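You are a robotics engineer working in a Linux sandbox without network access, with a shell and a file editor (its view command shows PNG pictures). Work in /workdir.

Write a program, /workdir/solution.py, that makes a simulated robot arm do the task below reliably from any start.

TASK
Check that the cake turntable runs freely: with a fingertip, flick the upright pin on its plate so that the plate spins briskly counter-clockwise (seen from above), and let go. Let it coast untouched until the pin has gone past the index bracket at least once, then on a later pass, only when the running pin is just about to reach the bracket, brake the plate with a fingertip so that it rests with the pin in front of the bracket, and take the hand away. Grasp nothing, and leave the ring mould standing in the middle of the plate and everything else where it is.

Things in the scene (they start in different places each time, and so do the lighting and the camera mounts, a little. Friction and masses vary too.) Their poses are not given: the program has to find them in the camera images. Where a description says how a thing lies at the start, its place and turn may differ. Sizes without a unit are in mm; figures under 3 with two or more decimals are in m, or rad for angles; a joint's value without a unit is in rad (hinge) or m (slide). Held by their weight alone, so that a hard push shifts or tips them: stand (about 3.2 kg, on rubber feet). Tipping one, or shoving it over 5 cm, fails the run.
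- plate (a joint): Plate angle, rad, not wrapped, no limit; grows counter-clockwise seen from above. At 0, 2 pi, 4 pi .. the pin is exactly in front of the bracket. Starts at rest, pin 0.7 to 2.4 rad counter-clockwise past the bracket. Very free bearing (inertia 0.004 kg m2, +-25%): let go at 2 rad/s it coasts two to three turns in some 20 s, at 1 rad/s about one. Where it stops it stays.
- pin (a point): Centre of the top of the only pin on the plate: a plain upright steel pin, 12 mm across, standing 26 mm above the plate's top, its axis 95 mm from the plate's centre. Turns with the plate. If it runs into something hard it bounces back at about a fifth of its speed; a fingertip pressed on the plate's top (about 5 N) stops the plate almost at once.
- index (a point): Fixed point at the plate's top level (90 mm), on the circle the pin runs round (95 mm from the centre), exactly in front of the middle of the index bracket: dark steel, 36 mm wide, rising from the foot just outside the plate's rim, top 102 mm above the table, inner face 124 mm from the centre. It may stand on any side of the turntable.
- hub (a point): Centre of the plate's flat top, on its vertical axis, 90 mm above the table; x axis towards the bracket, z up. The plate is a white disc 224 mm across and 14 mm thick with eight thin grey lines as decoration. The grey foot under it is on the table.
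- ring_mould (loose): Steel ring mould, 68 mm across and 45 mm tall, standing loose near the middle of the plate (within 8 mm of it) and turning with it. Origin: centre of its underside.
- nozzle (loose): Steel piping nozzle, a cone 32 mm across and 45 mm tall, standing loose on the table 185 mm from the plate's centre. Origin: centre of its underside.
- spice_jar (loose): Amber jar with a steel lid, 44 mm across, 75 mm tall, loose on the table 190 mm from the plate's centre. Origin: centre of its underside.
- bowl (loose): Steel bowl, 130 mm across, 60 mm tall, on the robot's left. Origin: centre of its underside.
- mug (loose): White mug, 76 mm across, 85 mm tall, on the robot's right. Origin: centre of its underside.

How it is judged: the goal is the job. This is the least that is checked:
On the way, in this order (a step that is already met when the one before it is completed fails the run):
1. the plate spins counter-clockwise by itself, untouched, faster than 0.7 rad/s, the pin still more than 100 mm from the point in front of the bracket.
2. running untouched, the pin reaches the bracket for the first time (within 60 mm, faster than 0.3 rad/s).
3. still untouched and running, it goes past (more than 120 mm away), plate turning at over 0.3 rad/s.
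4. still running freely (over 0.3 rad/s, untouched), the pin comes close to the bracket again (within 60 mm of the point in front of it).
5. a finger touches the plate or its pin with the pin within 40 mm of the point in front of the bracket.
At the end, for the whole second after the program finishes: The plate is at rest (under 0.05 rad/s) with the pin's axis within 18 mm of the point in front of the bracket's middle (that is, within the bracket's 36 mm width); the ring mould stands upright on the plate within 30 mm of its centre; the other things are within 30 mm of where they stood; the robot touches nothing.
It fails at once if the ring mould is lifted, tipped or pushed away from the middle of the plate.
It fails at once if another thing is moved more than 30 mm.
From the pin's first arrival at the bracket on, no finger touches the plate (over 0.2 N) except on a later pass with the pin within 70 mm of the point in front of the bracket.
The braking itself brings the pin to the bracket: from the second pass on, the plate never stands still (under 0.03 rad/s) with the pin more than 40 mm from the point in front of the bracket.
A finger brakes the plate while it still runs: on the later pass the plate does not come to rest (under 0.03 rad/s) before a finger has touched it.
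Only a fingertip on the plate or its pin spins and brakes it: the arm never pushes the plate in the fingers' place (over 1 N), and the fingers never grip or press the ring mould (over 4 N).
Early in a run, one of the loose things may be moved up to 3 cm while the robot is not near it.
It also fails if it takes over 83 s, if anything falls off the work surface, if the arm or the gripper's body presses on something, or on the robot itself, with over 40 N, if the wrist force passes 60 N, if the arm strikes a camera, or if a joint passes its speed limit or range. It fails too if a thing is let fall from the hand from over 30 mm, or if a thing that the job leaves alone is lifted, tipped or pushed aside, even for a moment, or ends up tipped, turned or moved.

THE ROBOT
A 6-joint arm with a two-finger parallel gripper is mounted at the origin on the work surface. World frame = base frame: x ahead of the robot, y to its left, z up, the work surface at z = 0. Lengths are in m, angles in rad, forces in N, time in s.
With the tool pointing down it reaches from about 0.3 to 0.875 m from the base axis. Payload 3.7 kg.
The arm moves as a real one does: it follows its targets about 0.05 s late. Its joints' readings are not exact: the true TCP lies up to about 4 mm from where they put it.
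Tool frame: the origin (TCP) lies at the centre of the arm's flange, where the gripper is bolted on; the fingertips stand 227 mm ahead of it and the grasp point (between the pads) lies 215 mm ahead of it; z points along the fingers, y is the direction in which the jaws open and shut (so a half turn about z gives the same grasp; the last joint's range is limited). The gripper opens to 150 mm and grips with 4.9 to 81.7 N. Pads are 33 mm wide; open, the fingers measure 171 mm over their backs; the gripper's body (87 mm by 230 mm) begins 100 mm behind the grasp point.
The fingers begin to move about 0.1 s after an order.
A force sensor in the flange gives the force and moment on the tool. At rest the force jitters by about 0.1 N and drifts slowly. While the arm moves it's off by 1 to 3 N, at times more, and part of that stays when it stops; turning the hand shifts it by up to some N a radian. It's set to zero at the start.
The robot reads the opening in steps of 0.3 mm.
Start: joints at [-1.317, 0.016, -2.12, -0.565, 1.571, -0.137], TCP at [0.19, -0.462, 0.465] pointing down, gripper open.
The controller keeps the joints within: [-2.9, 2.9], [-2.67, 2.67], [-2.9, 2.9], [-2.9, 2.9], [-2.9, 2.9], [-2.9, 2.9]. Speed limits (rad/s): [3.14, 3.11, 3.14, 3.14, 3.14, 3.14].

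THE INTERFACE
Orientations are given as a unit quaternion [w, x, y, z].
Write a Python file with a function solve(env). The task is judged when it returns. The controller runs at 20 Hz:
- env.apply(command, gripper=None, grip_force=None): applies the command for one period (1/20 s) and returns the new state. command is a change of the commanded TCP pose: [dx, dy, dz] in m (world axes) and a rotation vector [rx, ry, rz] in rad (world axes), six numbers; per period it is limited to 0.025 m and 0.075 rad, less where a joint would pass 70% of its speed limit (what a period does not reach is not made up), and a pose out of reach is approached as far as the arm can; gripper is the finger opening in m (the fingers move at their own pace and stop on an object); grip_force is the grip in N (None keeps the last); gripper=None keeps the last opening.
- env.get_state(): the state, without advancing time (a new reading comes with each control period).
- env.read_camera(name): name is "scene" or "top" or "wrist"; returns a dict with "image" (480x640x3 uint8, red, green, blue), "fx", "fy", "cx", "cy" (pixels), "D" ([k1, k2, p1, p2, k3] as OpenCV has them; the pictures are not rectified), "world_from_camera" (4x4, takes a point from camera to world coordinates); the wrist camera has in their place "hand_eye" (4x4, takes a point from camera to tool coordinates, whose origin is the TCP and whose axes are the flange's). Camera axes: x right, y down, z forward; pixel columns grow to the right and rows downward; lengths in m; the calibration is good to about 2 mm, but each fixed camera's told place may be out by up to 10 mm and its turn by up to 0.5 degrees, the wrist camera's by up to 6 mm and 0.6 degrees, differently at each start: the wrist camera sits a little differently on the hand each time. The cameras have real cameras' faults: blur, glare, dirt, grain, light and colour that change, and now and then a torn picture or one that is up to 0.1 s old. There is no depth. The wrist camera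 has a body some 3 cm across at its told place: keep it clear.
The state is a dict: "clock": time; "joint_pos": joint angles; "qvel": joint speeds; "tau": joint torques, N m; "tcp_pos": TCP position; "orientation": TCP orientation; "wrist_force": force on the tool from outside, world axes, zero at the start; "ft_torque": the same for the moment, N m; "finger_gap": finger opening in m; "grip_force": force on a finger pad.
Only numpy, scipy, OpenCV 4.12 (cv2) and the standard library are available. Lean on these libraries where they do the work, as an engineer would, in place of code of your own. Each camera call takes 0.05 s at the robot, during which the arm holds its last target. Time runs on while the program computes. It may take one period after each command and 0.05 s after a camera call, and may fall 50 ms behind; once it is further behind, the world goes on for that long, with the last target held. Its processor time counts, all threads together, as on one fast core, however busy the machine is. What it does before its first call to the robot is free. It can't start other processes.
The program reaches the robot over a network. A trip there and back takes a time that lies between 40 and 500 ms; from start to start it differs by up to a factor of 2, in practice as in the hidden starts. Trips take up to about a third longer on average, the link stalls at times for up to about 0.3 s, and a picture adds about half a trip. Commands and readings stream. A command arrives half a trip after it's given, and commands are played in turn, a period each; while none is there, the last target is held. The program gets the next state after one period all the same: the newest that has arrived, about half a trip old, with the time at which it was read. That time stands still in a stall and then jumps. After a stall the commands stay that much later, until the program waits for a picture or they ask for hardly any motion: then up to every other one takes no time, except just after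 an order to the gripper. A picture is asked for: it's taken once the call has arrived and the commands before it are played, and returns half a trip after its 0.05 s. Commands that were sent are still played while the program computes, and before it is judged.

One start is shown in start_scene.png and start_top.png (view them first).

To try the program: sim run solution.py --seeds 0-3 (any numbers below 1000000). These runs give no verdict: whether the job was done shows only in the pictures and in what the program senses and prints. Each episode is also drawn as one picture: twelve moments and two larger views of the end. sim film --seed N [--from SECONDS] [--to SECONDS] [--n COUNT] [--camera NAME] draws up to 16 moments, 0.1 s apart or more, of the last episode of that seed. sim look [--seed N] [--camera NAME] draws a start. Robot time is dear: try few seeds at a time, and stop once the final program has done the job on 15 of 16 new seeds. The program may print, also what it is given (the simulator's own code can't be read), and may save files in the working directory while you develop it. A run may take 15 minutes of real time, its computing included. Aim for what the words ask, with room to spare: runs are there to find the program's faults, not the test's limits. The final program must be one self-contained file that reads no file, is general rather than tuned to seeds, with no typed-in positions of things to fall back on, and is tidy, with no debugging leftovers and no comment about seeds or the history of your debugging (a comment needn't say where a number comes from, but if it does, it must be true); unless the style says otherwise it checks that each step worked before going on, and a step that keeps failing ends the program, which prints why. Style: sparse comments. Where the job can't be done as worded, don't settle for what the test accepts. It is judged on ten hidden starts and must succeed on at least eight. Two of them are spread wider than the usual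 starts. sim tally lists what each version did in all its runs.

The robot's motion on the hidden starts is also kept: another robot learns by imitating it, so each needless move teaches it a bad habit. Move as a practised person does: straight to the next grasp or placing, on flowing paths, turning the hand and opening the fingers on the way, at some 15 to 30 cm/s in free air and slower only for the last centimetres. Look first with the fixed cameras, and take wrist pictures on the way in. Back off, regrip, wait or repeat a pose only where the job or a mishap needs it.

View /workdir/start_scene.png

View /workdir/start_top.png

```bash
cd /workdir; ls -la; sim --help; sim run --help; nproc; python3 -V; python3 -c "import matplotlib"
```

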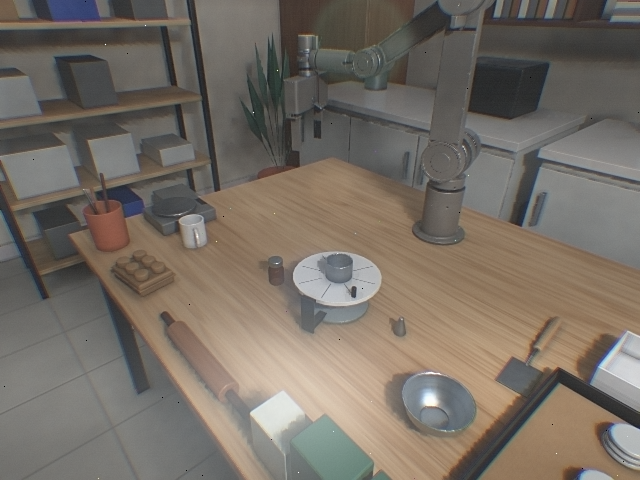

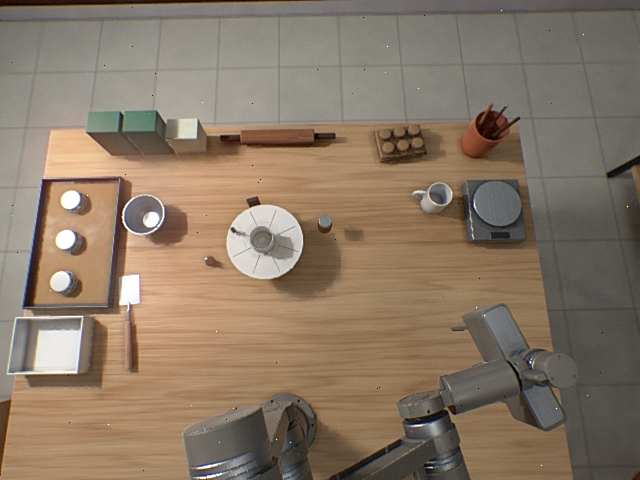

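```text
total 840
drwxr-xr-x  3 agent agent   4096 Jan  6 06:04 .
drwxr-xr-x 23 root  root    4096 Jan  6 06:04 ..
drwxr-xr-x  2 agent agent   4096 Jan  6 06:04 pics
-rw-r--r--  1 agent agent 408874 Jan  1  1970 start_scene.png
-rw-r--r--  1 agent agent 436886 Jan  1  1970 start_top.png
usage: sim [-h] {run,look,film,tally} ...

positional arguments:
  {run,look,film,tally}

options:
  -h, --help            show this help message and exit
usage: sim run [-h] [--seeds SEEDS] [--film] program

positional arguments:
  program

options:
  -h, --help     show this help message and exit
  --seeds SEEDS
  --film
4
Python 3.13.15
Traceback (most recent call last):
  File "<string>", line 1, in <module>
    import matplotlib
ModuleNotFoundError: No module named 'matplotlib'
```

```bash
cd /workdir; mkdir -p d; cat > probe.py <<'E'
import numpy as np, pickle, time, os, glob
def solve(env):
    out={}
    s=env.get_state(); print(s)
    for n in ["top","scene","wrist","top","scene"]:
        t0=env.get_state()['clock']; w=time.time()
        c=env.read_camera(n); out.setdefault(n,[]).append(c)
        print(n,t0,env.get_state()['clock'],time.time()-w,{k:v for k,v in c.items() if k!='image'} if len(out[n])==1 else '')
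    for i in range(12):
        s=env.apply([0,0,0.005,0,0,0],gripper=0.0); print(s['clock'],s['tcp_pos'],s['finger_gap'])
    for i in range(22):
        s=env.apply([0,0,0.0,0,0,0]); print(s['clock'],s['tcp_pos'],s['finger_gap'])
    out['wrist'].append(env.read_camera('wrist'))
    pickle.dump(out,open('d/p%d.pkl'%len(glob.glob('d/p*.pkl')),'wb'))
E
sim run probe.py --seeds 0; sim look --help; ls pics d
```

```text
seed 0: ran (3.76 s)
  peaks (forces smoothed over 0.04 s; joint_speed as a share of its limit): {'wrist_N': 1.55, 'joint_speed': 0.12}
  printed:
    {'clock': 0.0, 'joint_pos': array([-1.31680809,  0.01639887, -2.12045088, -0.56427577,  1.57080015,
           -0.13682058]), 'qvel': array([ 1.49372416e-03, -7.70503821e-04, -2.97432652e-03, -1.64634135e-03,
           -2.35744409e-03,  5.13667287e-05]), 'tau': array([ 8.19154857e-03, -1.72471596e+01,  1.67180707e+01, -4.76016988e+00,
           -2.14672957e-03,  3.82494970e-03]), 'tcp_pos': array([ 0.19044143, -0.46214526,  0.46467099]), 'orientation': array([-5.92043938e-04,  8.30943825e-01, -5.56355614e-01, -6.62944254e-04]), 'wrist_force': array([0., 0., 0.]), 'ft_torque': array([-4.57135320e-05, -6.43204000e-04,  3.89080789e-04]), 'grip_force': 0.0, 'finger_gap': 0.15006}
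    top 0.0 0.1 1.4286463260650635 {'fx': 393.66, 'fy': 392.64, 'cx': 311.07, 'cy': 241.75, 'D': array([-0.05142,  0.05377, -0.00019,  0.00067, -0.01749]), 'world_from_camera': array([[-0.02663243, -0.9731302 ,  0.22871014,  0.24262857],
           [-0.99964183,  0.02652807, -0.00353121, -0.07970786],
           [-0.00263091, -0.22872227, -0.97348816,  1.20745978],
           [ 0.        ,  0.        ,  0.        ,  1.        ]])}
    scene 0.1 0.2167 0.3265981674194336 {'fx': 413.4, 'fy': 413.4, 'cx': 314.8, 'cy': 247.5, 'D': array([0.05, 0.  , 0.  , 0.  , 0.  ]), 'world_from_camera': array([[-0.76788238,  0.34399625, -0.54039174,  1.09124798],
           [ 0.64048936,  0.4273032 , -0.63811078,  0.64908636],
           [ 0.0114034 , -0.83610918, -0.54844453,  0.7020265 ],
           [ 0.        ,  0.        ,  0.        ,  1.        ]])}
    wrist 0.2167 0.3583 0.3100123405456543 {'fx': 392.68, 'fy': 391.7, 'cx': 320.91, 'cy': 243.31, 'D': array([-0.05195,  0.05697,  0.00021,  0.00051, -0.01827]), 'hand_eye': array([[-3.55155566e-04, -9.73441949e-01, -2.28933715e-01,
             7.43302345e-02],
           [ 9.99999935e-01, -3.58521022e-04, -2.68904936e-05,
            -2.25695418e-02],
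           [-5.59012151e-05, -2.28933710e-01,  9.73442013e-01,
             2.01329160e-02],
           [ 0.00000000e+00,  0.00000000e+00,  0.00000000e+00,
             1.00000000e+00]])}
    top 0.3583 0.475 0.24174809455871582 
    scene 0.475 0.6083 0.24284696578979492 
    0.65 [ 0.19044277 -0.46214465  0.46466384] 0.15006
    0.7083 [ 0.19042896 -0.46210995  0.46479099] 0.15006
    0.75 [ 0.19041265 -0.46201891  0.4664876 ] 0.15006
    0.8083 [ 0.19045022 -0.46217981  0.47262847] 0.146095
    0.85 [ 0.19049795 -0.46233138  0.47801767] 0.14029999999999998
    0.9 [ 0.19051457 -0.46239795  0.4840357 ] 0.13237
    0.95 [ 0.19049684 -0.46237616  0.48940097] 0.123525
    1.0083 [ 0.19049267 -0.46232422  0.49521393] 0.11345999999999999
    1.05 [ 0.1904847  -0.46230763  0.49930982] 0.10614
    1.1 [ 0.19049018 -0.46230586  0.5042493 ] 0.09729499999999999
    1.15 [ 0.19048748 -0.46232655  0.5092142 ] 0.08845
    1.2083 [ 0.19049831 -0.46233187  0.51506737] 0.07808
    1.25 [ 0.19049575 -0.46234352  0.51921894] 0.07076
    1.3 [ 0.19051341 -0.46238442  0.52416365] 0.061915
    1.35 [ 0.190539   -0.46250717  0.52711058] 0.05307
    1.4083 [ 0.19050486 -0.46237262  0.52683852] 0.042699999999999995
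    1.45 [ 0.19046259 -0.46219703  0.52621505] 0.03538
    1.5 [ 0.19041353 -0.46204957  0.52568536] 0.026535
    1.5583 [ 0.19040669 -0.46199245  0.52552638] 0.016165
    1.6 [ 0.19040071 -0.46201786  0.52550142] 0.008845
    1.65 [ 0.19042212 -0.46204592  0.52542871] 0.0030499999999999998
    1.7 [ 0.19041469 -0.46208845  0.52534709] 0.000915
    1.7583 [ 0.19044066 -0.46212371  0.52526524] 0.00061
    1.8 [ 0.19044743 -0.46214388  0.52521835] 0.00061
    1.85 [ 0.19044327 -0.46216214  0.52519003] 0.00061
    1.9083 [ 0.19045455 -0.46217537  0.52516857] 0.00061
    1.95 [ 0.19045095 -0.46218537  0.52515538] 0.00061
    2.0083 [ 0.19046025 -0.46218139  0.52513704] 0.00061
    2.05 [ 0.19045368 -0.46217823  0.52508617] 0.00061
    2.1083 [ 0.1904514  -0.46217803  0.52507689] 0.00061
    2.15 [ 0.19045402 -0.46218129  0.52507677] 0.00061
    2.2 [ 0.19045421 -0.46218011  0.52507838] 0.00061
    2.2583 [ 0.19045635 -0.46217881  0.5250748 ] 0.00061
    2.3 [ 0.1904542  -0.46217777  0.5250788 ] 0.00061
seed 0 drawn, picture: /workdir/pics/film_1_0.png
1 run
usage: sim look [-h] [--seed SEED] [--camera CAMERA]

options:
  -h, --help       show this help message and exit
  --seed SEED
  --camera CAMERA
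d:
p0.pkl

pics:
film_1_0.png
```

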